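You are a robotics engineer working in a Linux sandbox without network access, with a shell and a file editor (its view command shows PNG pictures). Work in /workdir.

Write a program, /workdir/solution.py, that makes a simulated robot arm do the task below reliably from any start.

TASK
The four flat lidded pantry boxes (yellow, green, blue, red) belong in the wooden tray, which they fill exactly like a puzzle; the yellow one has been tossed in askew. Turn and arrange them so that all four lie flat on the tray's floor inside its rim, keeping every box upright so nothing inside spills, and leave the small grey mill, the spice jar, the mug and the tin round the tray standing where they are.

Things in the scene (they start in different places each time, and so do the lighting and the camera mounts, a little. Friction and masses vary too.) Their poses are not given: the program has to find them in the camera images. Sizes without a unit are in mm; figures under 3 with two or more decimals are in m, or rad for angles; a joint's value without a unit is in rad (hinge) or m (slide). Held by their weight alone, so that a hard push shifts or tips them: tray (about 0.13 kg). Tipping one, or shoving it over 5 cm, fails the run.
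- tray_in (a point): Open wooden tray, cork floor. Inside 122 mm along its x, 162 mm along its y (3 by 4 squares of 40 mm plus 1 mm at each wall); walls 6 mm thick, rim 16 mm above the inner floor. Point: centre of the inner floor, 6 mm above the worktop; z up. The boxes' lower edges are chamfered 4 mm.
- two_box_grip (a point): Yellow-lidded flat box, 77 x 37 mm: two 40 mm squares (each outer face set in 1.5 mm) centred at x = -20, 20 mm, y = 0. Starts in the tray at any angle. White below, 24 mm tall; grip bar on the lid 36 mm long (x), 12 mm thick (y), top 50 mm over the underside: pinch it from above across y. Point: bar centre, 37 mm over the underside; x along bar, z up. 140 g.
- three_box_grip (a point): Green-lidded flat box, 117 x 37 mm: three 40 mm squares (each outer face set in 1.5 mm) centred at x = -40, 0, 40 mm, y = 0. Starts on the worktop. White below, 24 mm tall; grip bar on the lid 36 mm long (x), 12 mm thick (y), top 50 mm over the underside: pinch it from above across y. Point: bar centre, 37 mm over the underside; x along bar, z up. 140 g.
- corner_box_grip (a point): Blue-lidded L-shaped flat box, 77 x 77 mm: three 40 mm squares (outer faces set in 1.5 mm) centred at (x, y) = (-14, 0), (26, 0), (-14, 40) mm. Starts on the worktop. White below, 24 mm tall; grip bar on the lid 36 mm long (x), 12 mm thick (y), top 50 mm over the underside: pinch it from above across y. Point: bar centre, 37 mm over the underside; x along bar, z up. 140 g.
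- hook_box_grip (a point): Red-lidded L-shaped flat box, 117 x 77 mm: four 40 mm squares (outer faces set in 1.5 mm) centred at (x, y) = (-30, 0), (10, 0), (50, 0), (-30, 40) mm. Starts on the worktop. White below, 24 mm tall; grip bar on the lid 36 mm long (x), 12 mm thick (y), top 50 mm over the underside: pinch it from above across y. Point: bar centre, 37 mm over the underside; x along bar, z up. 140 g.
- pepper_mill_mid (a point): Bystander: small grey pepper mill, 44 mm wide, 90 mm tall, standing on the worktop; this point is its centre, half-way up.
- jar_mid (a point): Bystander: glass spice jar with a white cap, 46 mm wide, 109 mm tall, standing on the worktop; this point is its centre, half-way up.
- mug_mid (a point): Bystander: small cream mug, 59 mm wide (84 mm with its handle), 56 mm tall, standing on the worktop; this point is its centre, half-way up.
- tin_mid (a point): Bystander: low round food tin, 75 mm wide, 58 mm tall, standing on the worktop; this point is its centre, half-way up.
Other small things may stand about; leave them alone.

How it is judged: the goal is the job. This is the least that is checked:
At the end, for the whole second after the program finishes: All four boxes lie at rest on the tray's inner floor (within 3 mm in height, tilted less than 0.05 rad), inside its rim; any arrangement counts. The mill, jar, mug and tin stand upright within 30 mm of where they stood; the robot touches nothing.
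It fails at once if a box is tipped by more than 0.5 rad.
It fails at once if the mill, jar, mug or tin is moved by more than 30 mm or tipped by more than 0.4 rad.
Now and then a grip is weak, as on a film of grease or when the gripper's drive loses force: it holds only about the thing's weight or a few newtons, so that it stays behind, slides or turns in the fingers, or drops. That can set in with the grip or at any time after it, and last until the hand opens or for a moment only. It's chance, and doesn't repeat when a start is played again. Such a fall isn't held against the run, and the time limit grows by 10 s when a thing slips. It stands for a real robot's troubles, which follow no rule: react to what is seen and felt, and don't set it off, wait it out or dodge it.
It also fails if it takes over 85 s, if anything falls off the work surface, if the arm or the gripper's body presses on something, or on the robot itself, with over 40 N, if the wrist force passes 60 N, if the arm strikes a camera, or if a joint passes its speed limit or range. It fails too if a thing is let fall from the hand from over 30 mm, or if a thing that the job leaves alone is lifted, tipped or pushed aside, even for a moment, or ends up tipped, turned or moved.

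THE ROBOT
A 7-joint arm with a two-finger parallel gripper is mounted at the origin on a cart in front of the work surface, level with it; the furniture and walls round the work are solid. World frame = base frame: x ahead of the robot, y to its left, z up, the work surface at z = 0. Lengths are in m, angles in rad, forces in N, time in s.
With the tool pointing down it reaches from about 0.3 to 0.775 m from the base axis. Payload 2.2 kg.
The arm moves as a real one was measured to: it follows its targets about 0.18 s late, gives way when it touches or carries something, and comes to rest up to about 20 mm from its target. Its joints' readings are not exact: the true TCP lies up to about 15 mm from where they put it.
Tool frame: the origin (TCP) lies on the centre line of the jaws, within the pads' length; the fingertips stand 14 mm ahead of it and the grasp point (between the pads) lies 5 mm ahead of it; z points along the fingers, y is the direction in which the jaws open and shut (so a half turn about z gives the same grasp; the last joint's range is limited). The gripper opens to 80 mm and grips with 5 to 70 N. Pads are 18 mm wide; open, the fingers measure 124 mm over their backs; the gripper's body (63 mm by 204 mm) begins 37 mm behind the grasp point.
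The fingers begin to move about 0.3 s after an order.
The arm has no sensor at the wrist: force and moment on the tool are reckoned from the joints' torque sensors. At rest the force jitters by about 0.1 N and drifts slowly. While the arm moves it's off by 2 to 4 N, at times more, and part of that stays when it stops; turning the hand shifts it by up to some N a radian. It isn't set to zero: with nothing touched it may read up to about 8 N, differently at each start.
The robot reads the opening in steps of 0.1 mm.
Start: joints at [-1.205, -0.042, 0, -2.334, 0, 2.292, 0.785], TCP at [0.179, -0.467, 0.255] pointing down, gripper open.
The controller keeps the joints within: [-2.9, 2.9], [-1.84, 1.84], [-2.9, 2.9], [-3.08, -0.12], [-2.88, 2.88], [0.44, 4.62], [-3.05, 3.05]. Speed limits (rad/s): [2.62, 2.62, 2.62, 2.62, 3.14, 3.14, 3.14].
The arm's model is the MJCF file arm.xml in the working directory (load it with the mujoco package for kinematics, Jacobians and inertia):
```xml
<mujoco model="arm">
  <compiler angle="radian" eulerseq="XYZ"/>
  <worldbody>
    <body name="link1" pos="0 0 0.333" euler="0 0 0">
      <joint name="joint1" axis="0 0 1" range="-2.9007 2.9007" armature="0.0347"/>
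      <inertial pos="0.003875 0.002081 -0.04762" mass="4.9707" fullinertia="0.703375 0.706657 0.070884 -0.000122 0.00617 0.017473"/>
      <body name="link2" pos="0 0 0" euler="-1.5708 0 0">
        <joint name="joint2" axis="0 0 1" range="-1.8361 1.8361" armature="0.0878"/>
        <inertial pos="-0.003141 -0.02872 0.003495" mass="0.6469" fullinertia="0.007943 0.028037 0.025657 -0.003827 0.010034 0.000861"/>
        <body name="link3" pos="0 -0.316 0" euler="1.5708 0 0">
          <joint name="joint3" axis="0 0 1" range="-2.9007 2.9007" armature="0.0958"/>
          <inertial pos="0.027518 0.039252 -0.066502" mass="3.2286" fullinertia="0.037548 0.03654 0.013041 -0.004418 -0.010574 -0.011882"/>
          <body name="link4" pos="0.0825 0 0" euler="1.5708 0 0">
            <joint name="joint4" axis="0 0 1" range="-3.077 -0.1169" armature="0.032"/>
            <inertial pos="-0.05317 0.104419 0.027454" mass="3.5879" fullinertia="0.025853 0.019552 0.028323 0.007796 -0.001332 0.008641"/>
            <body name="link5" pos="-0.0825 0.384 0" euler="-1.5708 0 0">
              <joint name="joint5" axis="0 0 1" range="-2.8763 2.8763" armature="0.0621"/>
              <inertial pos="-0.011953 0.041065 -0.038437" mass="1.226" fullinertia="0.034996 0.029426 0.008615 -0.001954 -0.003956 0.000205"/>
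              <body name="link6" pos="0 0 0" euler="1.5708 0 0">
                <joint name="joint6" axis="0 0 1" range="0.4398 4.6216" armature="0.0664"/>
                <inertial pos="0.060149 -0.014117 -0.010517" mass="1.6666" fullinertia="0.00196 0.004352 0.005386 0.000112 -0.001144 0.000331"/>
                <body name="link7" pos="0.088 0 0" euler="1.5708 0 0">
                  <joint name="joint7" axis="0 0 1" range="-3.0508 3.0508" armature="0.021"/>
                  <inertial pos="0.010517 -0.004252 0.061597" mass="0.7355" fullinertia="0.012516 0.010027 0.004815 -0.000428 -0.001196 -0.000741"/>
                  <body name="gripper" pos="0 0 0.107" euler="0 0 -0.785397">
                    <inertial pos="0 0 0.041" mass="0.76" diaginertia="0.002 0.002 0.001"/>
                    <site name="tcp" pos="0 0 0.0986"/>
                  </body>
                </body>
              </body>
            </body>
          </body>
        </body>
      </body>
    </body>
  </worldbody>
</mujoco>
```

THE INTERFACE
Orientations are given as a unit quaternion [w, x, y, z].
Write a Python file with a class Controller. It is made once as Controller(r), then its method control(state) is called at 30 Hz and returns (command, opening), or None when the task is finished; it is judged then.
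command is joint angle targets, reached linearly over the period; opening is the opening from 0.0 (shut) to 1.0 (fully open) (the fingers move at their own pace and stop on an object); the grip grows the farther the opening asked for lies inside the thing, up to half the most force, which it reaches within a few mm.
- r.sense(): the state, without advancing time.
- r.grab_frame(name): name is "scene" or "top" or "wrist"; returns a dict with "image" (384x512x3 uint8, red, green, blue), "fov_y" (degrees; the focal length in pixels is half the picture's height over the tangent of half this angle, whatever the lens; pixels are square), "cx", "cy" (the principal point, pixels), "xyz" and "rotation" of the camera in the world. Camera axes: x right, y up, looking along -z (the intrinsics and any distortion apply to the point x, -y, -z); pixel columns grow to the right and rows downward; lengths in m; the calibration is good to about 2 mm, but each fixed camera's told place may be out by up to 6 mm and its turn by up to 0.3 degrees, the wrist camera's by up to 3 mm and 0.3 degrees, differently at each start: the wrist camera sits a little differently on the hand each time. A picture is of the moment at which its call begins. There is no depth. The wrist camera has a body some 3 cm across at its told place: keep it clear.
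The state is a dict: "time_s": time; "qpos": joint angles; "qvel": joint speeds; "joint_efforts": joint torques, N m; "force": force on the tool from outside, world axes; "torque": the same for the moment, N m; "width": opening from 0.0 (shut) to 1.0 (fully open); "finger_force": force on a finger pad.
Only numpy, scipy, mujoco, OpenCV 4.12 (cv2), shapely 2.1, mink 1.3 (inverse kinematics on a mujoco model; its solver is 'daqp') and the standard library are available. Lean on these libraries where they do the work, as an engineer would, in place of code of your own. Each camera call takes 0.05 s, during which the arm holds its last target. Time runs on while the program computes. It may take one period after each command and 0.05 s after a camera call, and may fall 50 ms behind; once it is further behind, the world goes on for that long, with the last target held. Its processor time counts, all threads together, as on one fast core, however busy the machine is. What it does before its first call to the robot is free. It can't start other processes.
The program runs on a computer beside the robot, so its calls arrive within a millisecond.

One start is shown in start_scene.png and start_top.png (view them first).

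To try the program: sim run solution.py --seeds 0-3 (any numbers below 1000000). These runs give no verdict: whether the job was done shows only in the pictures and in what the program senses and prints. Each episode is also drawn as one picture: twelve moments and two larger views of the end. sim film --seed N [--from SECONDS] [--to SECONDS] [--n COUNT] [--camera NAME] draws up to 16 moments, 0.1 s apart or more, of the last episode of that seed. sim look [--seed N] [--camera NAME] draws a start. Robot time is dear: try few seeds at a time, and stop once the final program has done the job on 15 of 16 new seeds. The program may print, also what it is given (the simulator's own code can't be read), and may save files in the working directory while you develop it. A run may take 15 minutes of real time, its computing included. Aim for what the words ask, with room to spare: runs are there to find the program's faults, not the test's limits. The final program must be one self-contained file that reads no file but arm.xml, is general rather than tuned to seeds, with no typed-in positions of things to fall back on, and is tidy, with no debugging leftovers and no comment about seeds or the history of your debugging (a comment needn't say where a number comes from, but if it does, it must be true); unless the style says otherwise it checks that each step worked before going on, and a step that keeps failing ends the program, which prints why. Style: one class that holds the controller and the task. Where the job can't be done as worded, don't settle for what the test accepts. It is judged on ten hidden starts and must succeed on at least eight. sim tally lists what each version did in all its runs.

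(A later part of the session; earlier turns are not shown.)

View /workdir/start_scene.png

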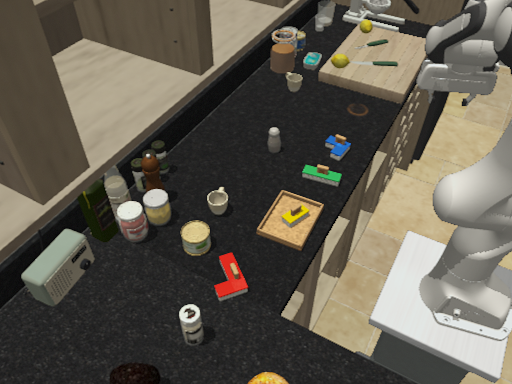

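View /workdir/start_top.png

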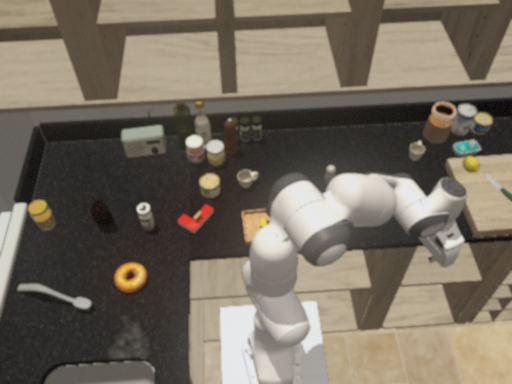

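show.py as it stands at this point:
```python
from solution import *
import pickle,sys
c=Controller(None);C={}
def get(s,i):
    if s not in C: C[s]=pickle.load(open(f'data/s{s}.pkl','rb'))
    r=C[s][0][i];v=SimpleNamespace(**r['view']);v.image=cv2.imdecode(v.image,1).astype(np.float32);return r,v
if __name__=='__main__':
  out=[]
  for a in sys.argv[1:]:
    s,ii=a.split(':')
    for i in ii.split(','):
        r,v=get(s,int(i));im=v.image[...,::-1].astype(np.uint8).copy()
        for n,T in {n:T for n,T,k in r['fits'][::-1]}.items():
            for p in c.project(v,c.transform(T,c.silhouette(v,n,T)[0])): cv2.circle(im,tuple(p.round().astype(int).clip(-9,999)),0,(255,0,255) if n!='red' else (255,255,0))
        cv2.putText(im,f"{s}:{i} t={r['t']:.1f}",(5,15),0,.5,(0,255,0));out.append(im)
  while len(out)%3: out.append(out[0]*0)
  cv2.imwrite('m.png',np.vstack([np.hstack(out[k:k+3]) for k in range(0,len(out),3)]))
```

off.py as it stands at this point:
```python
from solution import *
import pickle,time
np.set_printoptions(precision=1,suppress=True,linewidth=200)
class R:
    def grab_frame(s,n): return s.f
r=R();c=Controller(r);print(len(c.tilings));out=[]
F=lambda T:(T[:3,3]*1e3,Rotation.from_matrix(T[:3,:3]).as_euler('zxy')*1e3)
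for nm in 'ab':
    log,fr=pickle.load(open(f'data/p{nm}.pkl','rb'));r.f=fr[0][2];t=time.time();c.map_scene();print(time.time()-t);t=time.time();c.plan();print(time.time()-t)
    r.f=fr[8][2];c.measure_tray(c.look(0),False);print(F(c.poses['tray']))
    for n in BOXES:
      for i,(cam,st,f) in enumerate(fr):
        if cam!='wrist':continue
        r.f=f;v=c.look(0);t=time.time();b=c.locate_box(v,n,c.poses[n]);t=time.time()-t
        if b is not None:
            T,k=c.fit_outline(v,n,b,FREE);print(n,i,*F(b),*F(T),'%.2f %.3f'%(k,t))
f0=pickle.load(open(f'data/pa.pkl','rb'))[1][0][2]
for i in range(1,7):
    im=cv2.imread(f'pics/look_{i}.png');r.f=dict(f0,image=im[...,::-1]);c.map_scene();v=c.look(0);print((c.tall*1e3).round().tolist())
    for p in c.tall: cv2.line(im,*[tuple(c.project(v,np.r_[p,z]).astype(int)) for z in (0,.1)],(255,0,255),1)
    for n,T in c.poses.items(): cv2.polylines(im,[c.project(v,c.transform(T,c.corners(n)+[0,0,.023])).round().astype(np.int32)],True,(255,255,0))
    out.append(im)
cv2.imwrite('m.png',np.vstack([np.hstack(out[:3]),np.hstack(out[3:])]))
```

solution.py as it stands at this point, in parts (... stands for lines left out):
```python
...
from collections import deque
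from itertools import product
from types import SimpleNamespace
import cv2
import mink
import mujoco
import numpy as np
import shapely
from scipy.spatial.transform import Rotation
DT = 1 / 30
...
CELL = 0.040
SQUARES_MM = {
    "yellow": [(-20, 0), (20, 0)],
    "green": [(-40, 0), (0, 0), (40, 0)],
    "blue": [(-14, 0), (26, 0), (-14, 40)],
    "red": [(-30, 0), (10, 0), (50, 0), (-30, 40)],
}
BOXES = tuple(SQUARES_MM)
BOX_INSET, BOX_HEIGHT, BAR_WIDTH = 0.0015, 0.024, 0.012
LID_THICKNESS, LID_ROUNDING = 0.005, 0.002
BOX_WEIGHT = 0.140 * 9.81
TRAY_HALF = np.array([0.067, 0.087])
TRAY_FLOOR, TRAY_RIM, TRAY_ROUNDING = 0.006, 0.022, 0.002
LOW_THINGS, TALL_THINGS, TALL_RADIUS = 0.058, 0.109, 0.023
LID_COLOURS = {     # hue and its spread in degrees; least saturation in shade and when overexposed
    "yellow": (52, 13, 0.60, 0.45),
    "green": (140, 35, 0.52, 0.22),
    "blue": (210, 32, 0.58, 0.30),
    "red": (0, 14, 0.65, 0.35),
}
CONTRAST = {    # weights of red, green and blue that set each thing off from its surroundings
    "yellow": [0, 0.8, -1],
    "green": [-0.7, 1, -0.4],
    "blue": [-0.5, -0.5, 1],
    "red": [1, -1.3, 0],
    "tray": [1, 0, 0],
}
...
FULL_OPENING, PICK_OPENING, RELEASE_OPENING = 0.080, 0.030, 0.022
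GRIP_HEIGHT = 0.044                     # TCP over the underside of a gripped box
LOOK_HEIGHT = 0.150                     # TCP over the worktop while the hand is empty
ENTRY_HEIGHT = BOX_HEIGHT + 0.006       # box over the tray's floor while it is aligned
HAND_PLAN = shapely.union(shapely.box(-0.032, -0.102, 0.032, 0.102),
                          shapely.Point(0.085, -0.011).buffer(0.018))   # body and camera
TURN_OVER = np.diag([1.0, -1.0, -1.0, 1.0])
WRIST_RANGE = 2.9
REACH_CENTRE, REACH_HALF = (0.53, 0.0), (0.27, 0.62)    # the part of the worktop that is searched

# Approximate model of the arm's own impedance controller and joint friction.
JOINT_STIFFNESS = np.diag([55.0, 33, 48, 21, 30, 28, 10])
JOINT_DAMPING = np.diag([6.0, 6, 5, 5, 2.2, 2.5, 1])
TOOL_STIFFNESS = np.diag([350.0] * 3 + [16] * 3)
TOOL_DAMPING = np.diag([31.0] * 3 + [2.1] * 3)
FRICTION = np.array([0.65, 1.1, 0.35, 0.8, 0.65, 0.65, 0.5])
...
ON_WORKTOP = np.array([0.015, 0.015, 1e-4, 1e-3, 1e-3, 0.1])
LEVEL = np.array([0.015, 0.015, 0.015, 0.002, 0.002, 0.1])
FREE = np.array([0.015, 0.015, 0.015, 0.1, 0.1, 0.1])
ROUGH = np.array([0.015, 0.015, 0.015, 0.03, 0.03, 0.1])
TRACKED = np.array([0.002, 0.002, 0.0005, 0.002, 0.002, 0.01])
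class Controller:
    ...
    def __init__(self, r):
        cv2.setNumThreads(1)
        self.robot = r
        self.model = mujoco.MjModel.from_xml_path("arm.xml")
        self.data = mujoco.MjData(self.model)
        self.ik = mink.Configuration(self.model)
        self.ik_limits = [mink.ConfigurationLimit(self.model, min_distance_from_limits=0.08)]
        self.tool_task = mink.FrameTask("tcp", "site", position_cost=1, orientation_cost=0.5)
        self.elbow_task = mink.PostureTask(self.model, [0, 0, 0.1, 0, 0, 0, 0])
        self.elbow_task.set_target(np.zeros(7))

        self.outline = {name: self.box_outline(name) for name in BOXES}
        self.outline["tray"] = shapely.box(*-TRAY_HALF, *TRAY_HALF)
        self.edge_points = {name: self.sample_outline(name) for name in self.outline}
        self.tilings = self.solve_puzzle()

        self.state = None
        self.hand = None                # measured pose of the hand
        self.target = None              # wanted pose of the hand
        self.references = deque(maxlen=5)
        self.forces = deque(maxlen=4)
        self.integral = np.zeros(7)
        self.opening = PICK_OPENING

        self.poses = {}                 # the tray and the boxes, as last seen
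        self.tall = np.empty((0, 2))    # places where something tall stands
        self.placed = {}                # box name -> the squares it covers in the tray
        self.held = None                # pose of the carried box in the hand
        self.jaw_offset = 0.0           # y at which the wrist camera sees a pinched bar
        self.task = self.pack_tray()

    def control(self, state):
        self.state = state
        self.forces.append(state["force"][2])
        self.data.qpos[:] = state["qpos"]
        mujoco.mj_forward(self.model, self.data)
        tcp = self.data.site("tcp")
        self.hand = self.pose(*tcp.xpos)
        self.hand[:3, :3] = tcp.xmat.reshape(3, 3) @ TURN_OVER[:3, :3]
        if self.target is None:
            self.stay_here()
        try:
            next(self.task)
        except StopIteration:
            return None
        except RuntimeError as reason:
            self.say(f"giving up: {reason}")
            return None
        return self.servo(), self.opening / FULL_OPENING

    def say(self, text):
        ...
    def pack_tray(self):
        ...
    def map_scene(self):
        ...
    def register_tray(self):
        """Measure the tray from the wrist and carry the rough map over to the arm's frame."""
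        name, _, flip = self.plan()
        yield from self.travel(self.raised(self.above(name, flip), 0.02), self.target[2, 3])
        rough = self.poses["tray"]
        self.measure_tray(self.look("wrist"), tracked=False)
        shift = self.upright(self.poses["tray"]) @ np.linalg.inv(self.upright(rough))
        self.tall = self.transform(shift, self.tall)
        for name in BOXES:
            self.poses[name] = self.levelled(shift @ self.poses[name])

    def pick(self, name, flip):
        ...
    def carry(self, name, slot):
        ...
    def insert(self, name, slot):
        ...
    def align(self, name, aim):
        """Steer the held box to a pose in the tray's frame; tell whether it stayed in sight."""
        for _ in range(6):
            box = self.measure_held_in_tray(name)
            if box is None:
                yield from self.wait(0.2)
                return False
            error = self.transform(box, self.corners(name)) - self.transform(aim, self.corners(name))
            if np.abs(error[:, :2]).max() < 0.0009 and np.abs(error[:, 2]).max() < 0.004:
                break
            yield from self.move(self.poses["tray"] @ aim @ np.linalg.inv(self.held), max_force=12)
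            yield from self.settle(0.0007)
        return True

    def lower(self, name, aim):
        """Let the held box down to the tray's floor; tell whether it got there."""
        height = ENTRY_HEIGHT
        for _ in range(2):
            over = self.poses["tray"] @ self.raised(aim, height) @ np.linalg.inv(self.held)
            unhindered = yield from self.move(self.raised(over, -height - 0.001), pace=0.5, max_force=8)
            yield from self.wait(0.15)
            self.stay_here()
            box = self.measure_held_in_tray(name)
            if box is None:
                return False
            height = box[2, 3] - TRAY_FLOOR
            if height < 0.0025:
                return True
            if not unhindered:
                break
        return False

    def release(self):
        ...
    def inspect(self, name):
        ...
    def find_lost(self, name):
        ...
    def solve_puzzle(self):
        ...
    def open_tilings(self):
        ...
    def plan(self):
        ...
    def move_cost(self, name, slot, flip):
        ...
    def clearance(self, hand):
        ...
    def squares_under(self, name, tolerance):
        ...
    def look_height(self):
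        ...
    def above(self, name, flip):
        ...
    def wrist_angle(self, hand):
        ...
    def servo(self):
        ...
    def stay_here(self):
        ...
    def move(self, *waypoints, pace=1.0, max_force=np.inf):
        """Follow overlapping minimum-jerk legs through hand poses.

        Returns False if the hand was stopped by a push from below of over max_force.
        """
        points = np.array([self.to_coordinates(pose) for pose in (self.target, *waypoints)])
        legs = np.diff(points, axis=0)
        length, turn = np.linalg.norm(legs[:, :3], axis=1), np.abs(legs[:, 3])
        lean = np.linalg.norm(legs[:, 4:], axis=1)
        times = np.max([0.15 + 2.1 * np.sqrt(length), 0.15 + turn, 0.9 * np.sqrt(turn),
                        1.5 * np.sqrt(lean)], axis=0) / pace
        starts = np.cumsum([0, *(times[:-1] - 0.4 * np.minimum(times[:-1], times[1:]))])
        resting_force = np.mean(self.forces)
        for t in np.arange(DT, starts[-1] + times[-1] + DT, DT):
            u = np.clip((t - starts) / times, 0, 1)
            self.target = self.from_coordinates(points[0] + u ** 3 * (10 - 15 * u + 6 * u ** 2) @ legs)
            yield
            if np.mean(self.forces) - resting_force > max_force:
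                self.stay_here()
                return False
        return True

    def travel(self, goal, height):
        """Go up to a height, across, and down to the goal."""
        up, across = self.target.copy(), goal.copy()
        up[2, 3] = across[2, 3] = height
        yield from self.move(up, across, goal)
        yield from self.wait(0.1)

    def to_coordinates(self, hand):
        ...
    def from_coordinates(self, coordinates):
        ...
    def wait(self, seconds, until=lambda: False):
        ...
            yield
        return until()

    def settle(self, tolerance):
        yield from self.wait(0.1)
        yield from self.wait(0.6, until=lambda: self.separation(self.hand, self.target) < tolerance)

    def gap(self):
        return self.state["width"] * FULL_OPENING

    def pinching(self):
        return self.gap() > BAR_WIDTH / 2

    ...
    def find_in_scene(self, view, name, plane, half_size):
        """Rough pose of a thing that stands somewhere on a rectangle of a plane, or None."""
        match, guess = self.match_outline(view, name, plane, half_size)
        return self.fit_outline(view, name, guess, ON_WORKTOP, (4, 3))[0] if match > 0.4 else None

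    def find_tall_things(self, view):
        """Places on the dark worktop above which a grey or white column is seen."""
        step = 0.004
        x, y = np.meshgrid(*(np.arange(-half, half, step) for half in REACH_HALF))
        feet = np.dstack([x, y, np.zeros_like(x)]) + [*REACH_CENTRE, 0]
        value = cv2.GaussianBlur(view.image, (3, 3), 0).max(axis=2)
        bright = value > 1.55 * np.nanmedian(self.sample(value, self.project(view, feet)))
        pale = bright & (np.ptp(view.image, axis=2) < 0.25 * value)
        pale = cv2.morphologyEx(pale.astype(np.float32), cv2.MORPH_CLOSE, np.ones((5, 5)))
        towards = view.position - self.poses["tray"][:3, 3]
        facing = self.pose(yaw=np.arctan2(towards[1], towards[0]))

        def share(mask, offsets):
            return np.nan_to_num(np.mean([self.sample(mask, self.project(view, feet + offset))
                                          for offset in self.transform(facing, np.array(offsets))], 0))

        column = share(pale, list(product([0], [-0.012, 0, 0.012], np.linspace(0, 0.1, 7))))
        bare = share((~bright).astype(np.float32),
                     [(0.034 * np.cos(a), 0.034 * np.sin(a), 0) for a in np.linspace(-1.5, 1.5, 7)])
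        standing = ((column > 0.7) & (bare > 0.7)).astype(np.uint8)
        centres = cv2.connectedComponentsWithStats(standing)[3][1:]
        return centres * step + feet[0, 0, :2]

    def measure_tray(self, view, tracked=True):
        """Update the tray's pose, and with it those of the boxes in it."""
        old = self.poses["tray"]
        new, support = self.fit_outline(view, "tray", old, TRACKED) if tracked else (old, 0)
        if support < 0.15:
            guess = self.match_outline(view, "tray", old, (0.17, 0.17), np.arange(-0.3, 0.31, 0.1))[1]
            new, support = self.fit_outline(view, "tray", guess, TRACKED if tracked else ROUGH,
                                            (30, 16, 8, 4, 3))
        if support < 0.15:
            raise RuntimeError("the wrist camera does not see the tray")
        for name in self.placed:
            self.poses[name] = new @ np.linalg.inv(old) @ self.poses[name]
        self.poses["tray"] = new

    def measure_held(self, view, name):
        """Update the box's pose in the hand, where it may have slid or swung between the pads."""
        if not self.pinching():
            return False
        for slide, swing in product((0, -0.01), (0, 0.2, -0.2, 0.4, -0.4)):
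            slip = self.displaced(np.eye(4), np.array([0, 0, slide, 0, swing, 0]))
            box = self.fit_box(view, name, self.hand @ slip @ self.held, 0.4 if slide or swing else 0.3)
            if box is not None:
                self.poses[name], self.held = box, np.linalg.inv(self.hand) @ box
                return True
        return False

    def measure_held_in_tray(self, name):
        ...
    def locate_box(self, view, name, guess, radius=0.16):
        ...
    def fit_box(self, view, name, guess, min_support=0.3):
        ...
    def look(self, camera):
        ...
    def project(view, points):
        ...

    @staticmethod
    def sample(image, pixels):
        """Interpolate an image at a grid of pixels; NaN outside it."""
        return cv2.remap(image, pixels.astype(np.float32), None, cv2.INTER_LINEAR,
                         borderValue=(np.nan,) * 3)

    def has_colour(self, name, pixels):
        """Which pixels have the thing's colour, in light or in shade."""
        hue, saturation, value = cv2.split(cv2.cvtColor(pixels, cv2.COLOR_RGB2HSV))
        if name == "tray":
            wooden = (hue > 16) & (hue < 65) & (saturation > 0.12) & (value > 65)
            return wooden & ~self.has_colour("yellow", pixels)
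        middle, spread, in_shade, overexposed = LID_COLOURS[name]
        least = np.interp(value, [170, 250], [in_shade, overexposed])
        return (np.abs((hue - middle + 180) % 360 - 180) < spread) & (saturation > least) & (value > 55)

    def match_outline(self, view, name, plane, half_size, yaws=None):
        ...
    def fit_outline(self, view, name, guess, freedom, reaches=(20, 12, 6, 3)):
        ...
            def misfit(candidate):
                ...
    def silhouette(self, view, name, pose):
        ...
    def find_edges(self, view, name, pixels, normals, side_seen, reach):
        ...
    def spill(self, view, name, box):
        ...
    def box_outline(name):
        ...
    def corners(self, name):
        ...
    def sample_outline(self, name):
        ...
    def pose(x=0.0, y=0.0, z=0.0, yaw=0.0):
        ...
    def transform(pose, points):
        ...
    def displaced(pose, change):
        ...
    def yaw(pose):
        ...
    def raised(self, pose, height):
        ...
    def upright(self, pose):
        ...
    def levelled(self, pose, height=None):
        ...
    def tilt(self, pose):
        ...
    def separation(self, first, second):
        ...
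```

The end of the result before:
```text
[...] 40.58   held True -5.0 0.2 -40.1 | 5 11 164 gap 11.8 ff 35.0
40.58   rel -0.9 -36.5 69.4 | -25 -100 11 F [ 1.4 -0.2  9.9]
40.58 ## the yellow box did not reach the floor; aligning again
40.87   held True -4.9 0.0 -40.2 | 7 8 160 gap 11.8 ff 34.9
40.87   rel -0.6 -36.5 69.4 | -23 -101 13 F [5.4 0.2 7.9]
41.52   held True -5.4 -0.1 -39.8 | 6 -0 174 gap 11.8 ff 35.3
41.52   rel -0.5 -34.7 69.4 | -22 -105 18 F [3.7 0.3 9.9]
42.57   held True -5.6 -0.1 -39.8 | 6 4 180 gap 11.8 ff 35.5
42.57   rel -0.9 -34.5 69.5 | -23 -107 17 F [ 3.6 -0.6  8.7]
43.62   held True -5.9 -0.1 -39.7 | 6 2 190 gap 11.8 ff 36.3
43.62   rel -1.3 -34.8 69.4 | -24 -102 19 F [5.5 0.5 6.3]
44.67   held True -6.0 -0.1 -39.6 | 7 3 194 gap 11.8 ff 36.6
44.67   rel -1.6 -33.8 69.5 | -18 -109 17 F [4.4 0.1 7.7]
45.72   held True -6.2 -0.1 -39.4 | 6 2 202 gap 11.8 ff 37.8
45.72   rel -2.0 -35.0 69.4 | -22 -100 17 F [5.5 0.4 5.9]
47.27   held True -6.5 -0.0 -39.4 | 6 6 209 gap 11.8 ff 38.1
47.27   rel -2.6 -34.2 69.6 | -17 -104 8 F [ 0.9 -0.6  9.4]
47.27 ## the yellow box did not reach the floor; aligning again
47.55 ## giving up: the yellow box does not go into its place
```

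```bash
cd /workdir; head -90 data/s4.txt | grep -v 'fit yellow'; echo; grep -v 'fit yellow' data/s5.txt; cat data/s6.txt data/s7.txt; python show.py 4:1,2,8 5:0,1,2 6:0 7:0 4:0
```

View /workdir/m.png

```text
0.00 look 0 map_scene<pack_tray
0.00     fit tray 463.6 23.5 -0.0 | 1324 0 0  0.44
0.00     fit green 488.7 -389.7 0.0 | -135 -0 -0  0.87
0.00     fit blue 469.3 408.1 0.0 | -813 -0 -0  1.00
0.00     fit red 487.8 -218.8 0.0 | 679 -0 -0  0.89
0.00 plan yellow -20.0 60.0 6.0 | 0 0 0 flip 0.0 room 114 97
2.90 look 1 register_tray<pack_tray
2.90     fit tray 493.7 14.8 -63.5 | 1309 4 1  0.72
2.90 plan yellow -20.0 60.0 6.0 | 0 0 0 flip 0.0 room 114 97
4.22 look 2 pick<pack_tray
4.22     spill 0.446
5.46 look 3 find_lost<pick
5.46 plan yellow -20.0 60.0 6.0 | 0 0 0 flip 0.0 room 108 97
6.92 look 4 pick<pack_tray
7.83 look 5 pick<pack_tray
8.75 look 6 pick<pack_tray
8.75   held True 1.1 -0.4 -43.1 | 7 -0 -1 gap 11.8 ff 34.8
9.33 look 7 pick<pack_tray
9.33   held True 1.0 -0.3 -43.0 | 7 0 1 gap 11.8 ff 34.8
10.48 look 8 measure_held_in_tray<measure_held_in_tray
10.48   held True 0.9 -0.3 -43.3 | 5 -1 1 gap 11.8 ff 34.8
10.48     fit tray 495.1 20.1 -63.5 | 1307 4 1  0.00
10.48     fit tray 520.2 13.3 -63.7 | 1307 3 1  0.44

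0.00 look 0 map_scene<pack_tray
0.00     fit tray 461.4 39.3 -0.0 | 1447 0 0  0.45
0.00     fit green 485.4 -411.2 0.0 | 1443 -0 -0  0.82
0.00     fit blue 460.3 -228.5 0.0 | 2168 -0 0  0.93
0.00     fit red 438.5 233.9 0.0 | -2752 -0 -0  0.79
0.00 plan yellow -0.0 0.0 6.0 | -1571 0 0 flip 0.0 room 155 142
2.96 look 1 register_tray<pack_tray
2.96     fit tray 504.1 31.0 -1.3 | 1428 -18 -3  0.45
2.96 plan yellow -0.0 0.0 6.0 | -1571 0 0 flip 0.0 room 155 142
4.08 look 2 pick<pack_tray
5.29 look 3 pick<pack_tray
6.24 look 4 pick<pack_tray
6.24   held True 0.7 -0.8 -44.1 | -2 0 1 gap 11.8 ff 35.0
6.83 look 5 pick<pack_tray
6.83   held True 0.9 -1.1 -43.8 | 5 -3 -0 gap 11.8 ff 35.0
8.44 look 6 measure_held_in_tray<measure_held_in_tray
8.44   held True 0.7 -0.9 -44.4 | 1 -2 -2 gap 11.8 ff 35.0
8.44     fit tray 501.2 32.8 -1.1 | 1433 -18 -3  0.27
8.44   rel 3.7 -1.7 69.8 | -6 0 -0 F [-1.9 -3.9 -1.7]
9.79 look 7 measure_held_in_tray<measure_held_in_tray
9.79   held True 0.8 -0.9 -44.3 | -0 -1 -2 gap 11.8 ff 35.0
9.79     fit tray 499.9 34.5 -0.9 | 1439 -18 -3  0.26
9.79   rel 1.7 -1.5 30.6 | -9 -0 -0 F [-1.1 -4.  -1.2]
10.81 look 8 measure_held_in_tray<measure_held_in_tray
10.81   held True 0.8 -0.9 -44.4 | -1 -1 -2 gap 11.8 ff 35.0
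10.81     fit tray 500.0 34.5 -0.9 | 1439 -18 -3  0.26
10.81   rel 0.0 0.2 29.0 | -1 -0 -0 F [-0.9 -4.2 -1.9]
12.03 look 9 measure_held_in_tray<measure_held_in_tray
12.03   held True 0.7 -1.0 -44.0 | 3 -3 5 gap 11.8 ff 35.0
12.03     fit tray 500.1 35.6 -0.9 | 1440 -18 -3  0.00
12.03     fit tray 469.2 -10.8 -0.6 | 1344 -17 -3  0.00
12.03 ## giving up: the wrist camera does not see the tray
0.00 look 0 map_scene<pack_tray
0.00     fit tray 276.1 -533.0 -0.0 | 1 -0 -0  0.00
0.00 ## giving up: cannot find the yellow outline in the scene
0.00 look 0 map_scene<pack_tray
0.00     fit tray 326.0 -386.6 0.0 | 1 -0 0  0.00
0.00 ## giving up: cannot find the yellow outline in the scene
```

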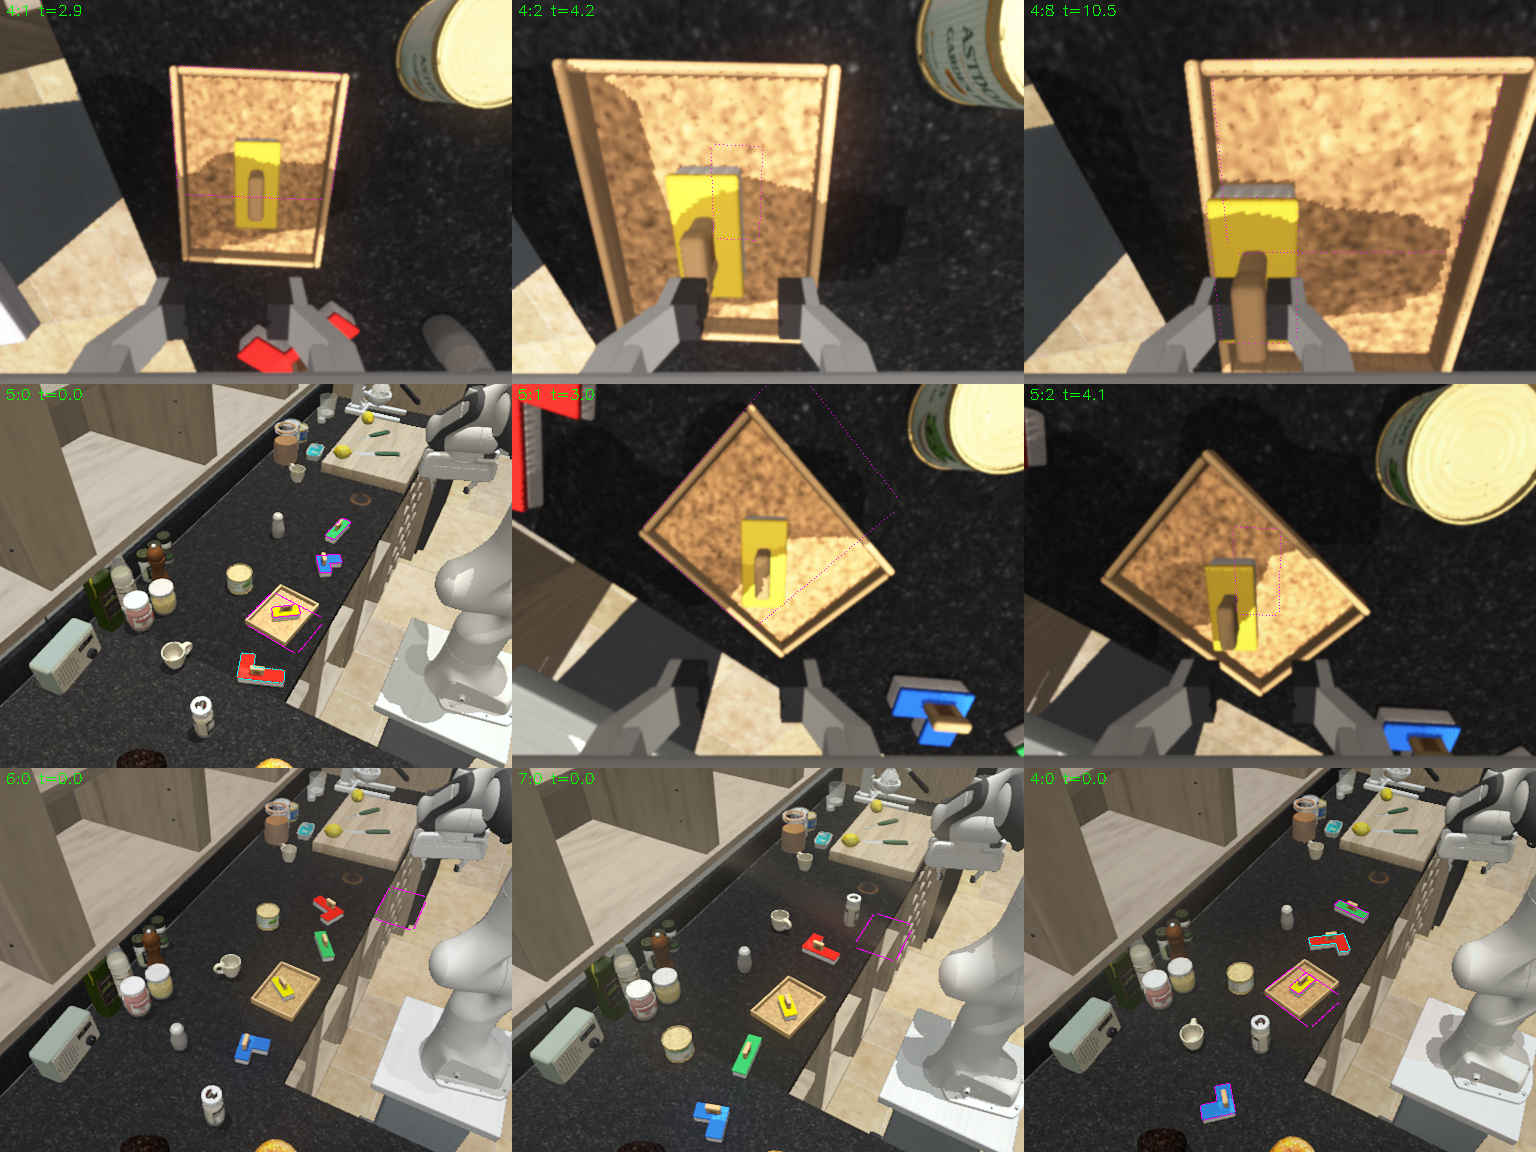

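```bash
cd /workdir; grep -n -A24 'def match_outline' solution.py; python -c "
from show import *
o=[]
for s in (4,5,6,7):
  r,v=get(s,0);x,y=np.meshgrid(np.arange(.26,.8,.003),np.arange(-.62,.62,.003))
  im=c.sample(v.image,c.project(v,np.dstack([x,y,x*0+.015])));o+=[np.nan_to_num(im[...,::-1]).astype(np.uint8),np.dstack([c.has_colour('tray',im)*255]*3).astype(np.uint8)]
  print([(a,round(float(c.match_outline(v,'tray',c.pose(.53),(.27,.62),[np.radians(a)])[0]),2)) for a in range(-90,90,9)])
cv2.imwrite('m.png',np.hstack(o))"
```

View /workdir/m.png

```text
624:    def match_outline(self, view, name, plane, half_size, yaws=None):
625-        """Template search in a rectified view of a plane; returns the match (up to 1) and pose."""
626-        step = 0.003
627-        if yaws is None:
628-            yaws = np.radians(np.arange(-180, 180, 9) if name in ("blue", "red") else np.arange(-90, 90, 9))
629-        x, y = np.meshgrid(*(np.arange(-half, half, step) for half in half_size))
630-        z = np.full_like(x, TRAY_RIM * 0.7 if name == "tray" else BOX_HEIGHT)
631-        pixels = self.project(view, self.transform(plane, np.dstack([x, y, z])))
632-        mask = self.has_colour(name, self.sample(view.image, pixels)).astype(np.float32)
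633-        corners = self.corners(name)[:, :2] / step
634-        half = int(np.linalg.norm(corners, axis=1).max()) + 5
635-        results = []
636-        for yaw in yaws:
637-            shape = np.zeros((2 * half + 1,) * 2, np.float32)
638-            polygon = 16 * (self.transform(self.pose(yaw=yaw), corners) + half)
639-            cv2.fillPoly(shape, [np.rint(polygon).astype(np.int32)], 1, shift=4)
640-            ring = cv2.dilate(shape, np.ones((7, 7))) - shape
641-            template = shape / shape.sum() - 0.8 * ring / ring.sum()
642-            response = cv2.filter2D(mask, -1, template, borderType=cv2.BORDER_CONSTANT)
643-            best = response.argmax()
644-            results.append((response.flat[best], x.flat[best], y.flat[best], 0, yaw))
645-        match, *place = max(results)
646-        return match, plane @ self.pose(*place)
647-
648-    def fit_outline(self, view, name, guess, freedom, reaches=(20, 12, 6, 3)):
[(-90, 0.53), (-81, 0.48), (-72, 0.44), (-63, 0.42), (-54, 0.42), (-45, 0.42), (-36, 0.45), (-27, 0.47), (-18, 0.48), (-9, 0.49), (0, 0.49), (9, 0.47), (18, 0.48), (27, 0.45), (36, 0.42), (45, 0.47), (54, 0.5), (63, 0.55), (72, 0.58), (81, 0.58)]
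[(-90, 0.52), (-81, 0.48), (-72, 0.44), (-63, 0.4), (-54, 0.39), (-45, 0.41), (-36, 0.44), (-27, 0.47), (-18, 0.51), (-9, 0.51), (0, 0.52), (9, 0.5), (18, 0.51), (27, 0.47), (36, 0.44), (45, 0.44), (54, 0.46), (63, 0.51), (72, 0.53), (81, 0.55)]
[(-90, 0.52), (-81, 0.51), (-72, 0.49), (-63, 0.46), (-54, 0.43), (-45, 0.44), (-36, 0.44), (-27, 0.48), (-18, 0.52), (-9, 0.52), (0, 0.54), (9, 0.51), (18, 0.52), (27, 0.47), (36, 0.44), (45, 0.42), (54, 0.41), (63, 0.44), (72, 0.49), (81, 0.52)]
[(-90, 0.54), (-81, 0.51), (-72, 0.48), (-63, 0.47), (-54, 0.46), (-45, 0.46), (-36, 0.47), (-27, 0.47), (-18, 0.48), (-9, 0.52), (0, 0.58), (9, 0.5), (18, 0.45), (27, 0.45), (36, 0.45), (45, 0.46), (54, 0.49), (63, 0.49), (72, 0.53), (81, 0.55)]
```

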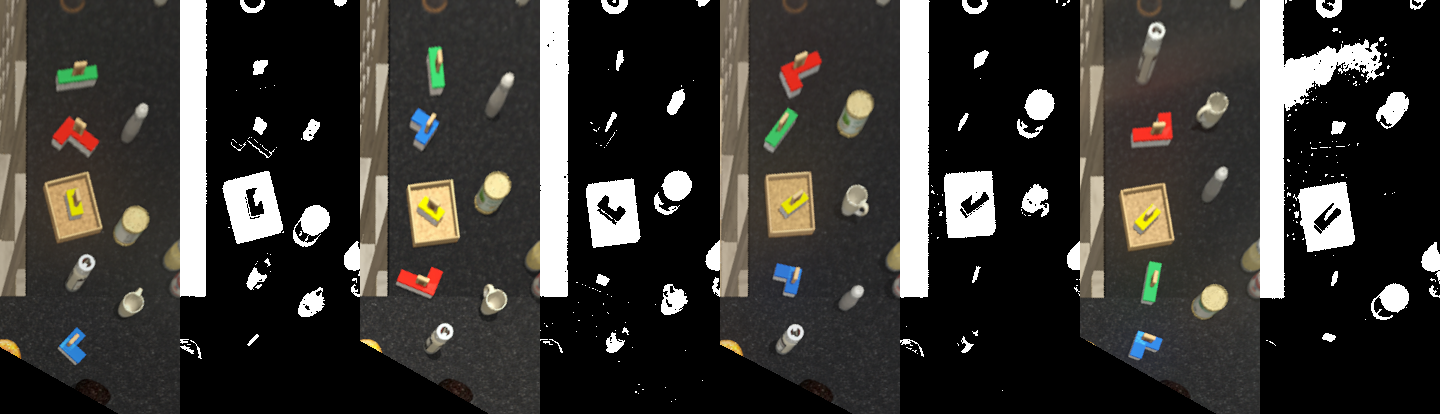

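```bash
cd /workdir; cat > ed.py <<'E'
s=open('solution.py').read()
def rp(a,b):
    global s
    assert s.count(a)==1,(s.count(a),a)
    s=s.replace(a,b)
def between(a,b,new):
    global s
    i=s.index(a);j=s.index(b,i);s=s[:i]+new+s[j:]
def save(): open('solution.py','w').write(s)
E
python - <<'E'
from ed import *
between('        z = np.full_like(x, TRAY_RIM * 0.7','        corners = self.corners(name)[:, :2] / step','''        mask = np.ones(x.shape, np.float32)
        for height in (0, TRAY_RIM) if name == "tray" else (BOX_HEIGHT,):
            points = self.transform(plane, np.dstack([x, y, np.full_like(x, height)]))
            pixels = self.sample(view.image, self.project(view, points))
            mask *= self.has_colour(name, pixels, SEARCH_LEEWAY[name])
''')
rp('def has_colour(self, name, pixels):','def has_colour(self, name, pixels, leeway=0.0):')
rp('(saturation > 0.12)','(saturation > 0.12 - leeway)')
rp('[in_shade, overexposed])','[in_shade, overexposed]) - leeway')
rp('CONTRAST = {','SEARCH_LEEWAY = {"yellow": 0, "green": 0.1, "blue": 0.1, "red": 0.1, "tray": -0.12}  # in saturation\nCONTRAST = {')
rp('''        return self.fit_outline(view, name, guess, ON_WORKTOP, (4, 3))[0] if match > 0.4 else None''',
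'''        return self.fit_outline(view, name, guess, ON_WORKTOP, (4, 3))[0] if match > 0.35 else None''')
rp('''        bright = value > 1.55 * np.nanmedian(self.sample(value, self.project(view, feet)))
''','''        worktop = np.nanmedian(self.sample(value, self.project(view, feet)))
        with_flare = cv2.morphologyEx(cv2.medianBlur(value, 5), cv2.MORPH_OPEN, np.ones((31, 31)))
        bright = value > np.clip(with_flare, worktop, 2 * worktop) + 0.45 * worktop
''')
between('    def measure_tray','    def measure_held(','''    def measure_tray(self, view):
        """Update the tray's pose, and with it those of the boxes in it."""
        old = self.poses["tray"]
        new, support = self.fit_outline(view, "tray", old, TRACKED)
        if support < 0.4:
            new, support = max((new, support), self.search_tray(view, TRACKED), key=lambda fit: fit[1])
        if support < 0.15 or self.separation(old, new) > 0.05:
            raise RuntimeError("the wrist camera has lost the tray")
        for name in self.placed:
            self.poses[name] = new @ np.linalg.inv(old) @ self.poses[name]
        self.poses["tray"] = new

    def search_tray(self, view, freedom):
        yaws = np.linspace(-0.3, 0.3, 7)
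        guess = self.match_outline(view, "tray", self.poses["tray"], (0.14, 0.16), yaws)[1]
        return self.fit_outline(view, "tray", guess, freedom, (30, 16, 8, 4, 3))

''')
rp('''        self.measure_tray(self.look("wrist"), tracked=False)
        shift = self.upright(self.poses["tray"]) @''','''        tray, support = self.search_tray(self.look("wrist"), ROUGH)
        if support < 0.6 or abs(tray[2, 3]) > 0.025 or self.separation(tray, rough) > 0.055:
            raise RuntimeError("the wrist camera does not confirm the tray's place")
        self.poses["tray"] = tray
        shift = self.upright(tray) @''')
rp("        resting_force = np.mean(self.forces)\n","")
rp("np.mean(self.forces) - resting_force > max_force","self.push()[2] > max_force")
rp('self.forces.append(state["force"][2])','self.forces.append(state["force"])')
rp("        self.integral = np.zeros(7)\n","        self.free_force = np.zeros(3)   # what the force reads with nothing touched\n        self.integral = np.zeros(7)\n")
rp('''        yield from self.move(up, across, goal)
        yield from self.wait(0.1)
''','''        yield from self.move(up, across, goal)
        yield from self.wait(0.2)
        self.free_force = np.mean(self.forces, axis=0)
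''')
rp('''                self.stay_here()
                return False
''','''                self.stay_here()
                return False
            if np.linalg.norm(self.push()) > COLLISION_FORCE:
                raise RuntimeError("the hand has run into something")
''')
rp("WRIST_RANGE = 2.9\n","WRIST_RANGE = 2.9\nCOLLISION_FORCE = 30\n")
rp('''    def gap(self):''','''    def push(self):
        return np.mean(self.forces, axis=0) - self.free_force

    def gap(self):''')
rp('''            yield from self.move(self.poses["tray"] @ aim @ np.linalg.inv(self.held), max_force=12)
''','''            goal = self.poses["tray"] @ aim @ np.linalg.inv(self.held)
            if not (yield from self.move(goal, max_force=10)):
                yield from self.move(self.raised(self.target, 0.015))
                return False
''')
rp("tell whether it stayed in sight","False if it is lost or obstructed")
save()
E
cat > off3.py <<'E'
exec(open('off.py').read().split('for nm')[0])
import show,sys
V=[show.get(s,0)[1] for s in sys.argv[1:]]
if len(V)<6:
  f0=pickle.load(open(f'data/pa.pkl','rb'))[1][0][2]
  for p in ['pics/look_1.png','pics/look_2.png','pics/look_3.png','start_scene.png']:
    r.f=dict(f0,image=cv2.imread(p)[...,::-1]);V.append(c.look(0))
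mo=c.match_outline;fo=c.fit_outline
def m2(*a): o=mo(*a);print(a[1],'%.2f'%o[0],end='/');return o
def f2(*a): o=fo(*a);print('%.2f'%o[1],end=' ');return o
c.match_outline=m2;c.fit_outline=f2
for v in V:
    c.look=lambda n:v;c.map_scene();print();im=v.image[...,::-1].astype(np.uint8).copy()
    for p in c.tall: cv2.line(im,*[tuple(c.project(v,np.r_[p,z]).astype(int)) for z in (0,.1)],(255,0,255),1)
    for n,T in c.poses.items(): cv2.polylines(im,[c.project(v,c.transform(T,c.corners(n)+[0,0,.023])).round().astype(np.int32)],True,(255,255,0))
    out.append(im[80:,60:440])
while len(out)%4: out.append(out[0]*0)
cv2.imwrite('m.png',np.vstack([np.hstack(out[k:k+4]) for k in range(0,len(out),4)]))
E
python off3.py 4 5 6 7
```

View /workdir/m.png

```text
24
tray 0.69/0.83 yellow 0.74/0.78 green 0.74/0.87 blue 0.81/1.00 red 0.78/0.89 
tray 0.71/0.72 yellow 0.74/0.85 green 0.69/0.83 blue 0.76/0.93 red 0.75/0.80 
tray 0.65/0.73 yellow 0.67/0.77 green 0.71/0.84 blue 0.76/0.89 red 0.80/0.88 
tray 0.80/0.73 yellow 0.76/0.95 green 0.78/0.95 blue 0.75/0.86 red 0.69/0.91 
tray 0.68/0.99 yellow 0.69/0.84 green 0.69/0.86 blue 0.73/0.83 red 0.68/0.89 
tray 0.68/0.95 yellow 0.72/0.84 green 0.78/0.86 blue 0.75/0.86 red 0.76/0.87 
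tray 0.75/1.00 yellow 0.70/0.80 green 0.69/0.86 blue 0.64/0.86 red 0.77/1.00 
tray 0.71/1.00 yellow 0.71/0.80 green 0.76/0.82 blue 0.74/0.87 red 0.82/0.96
```

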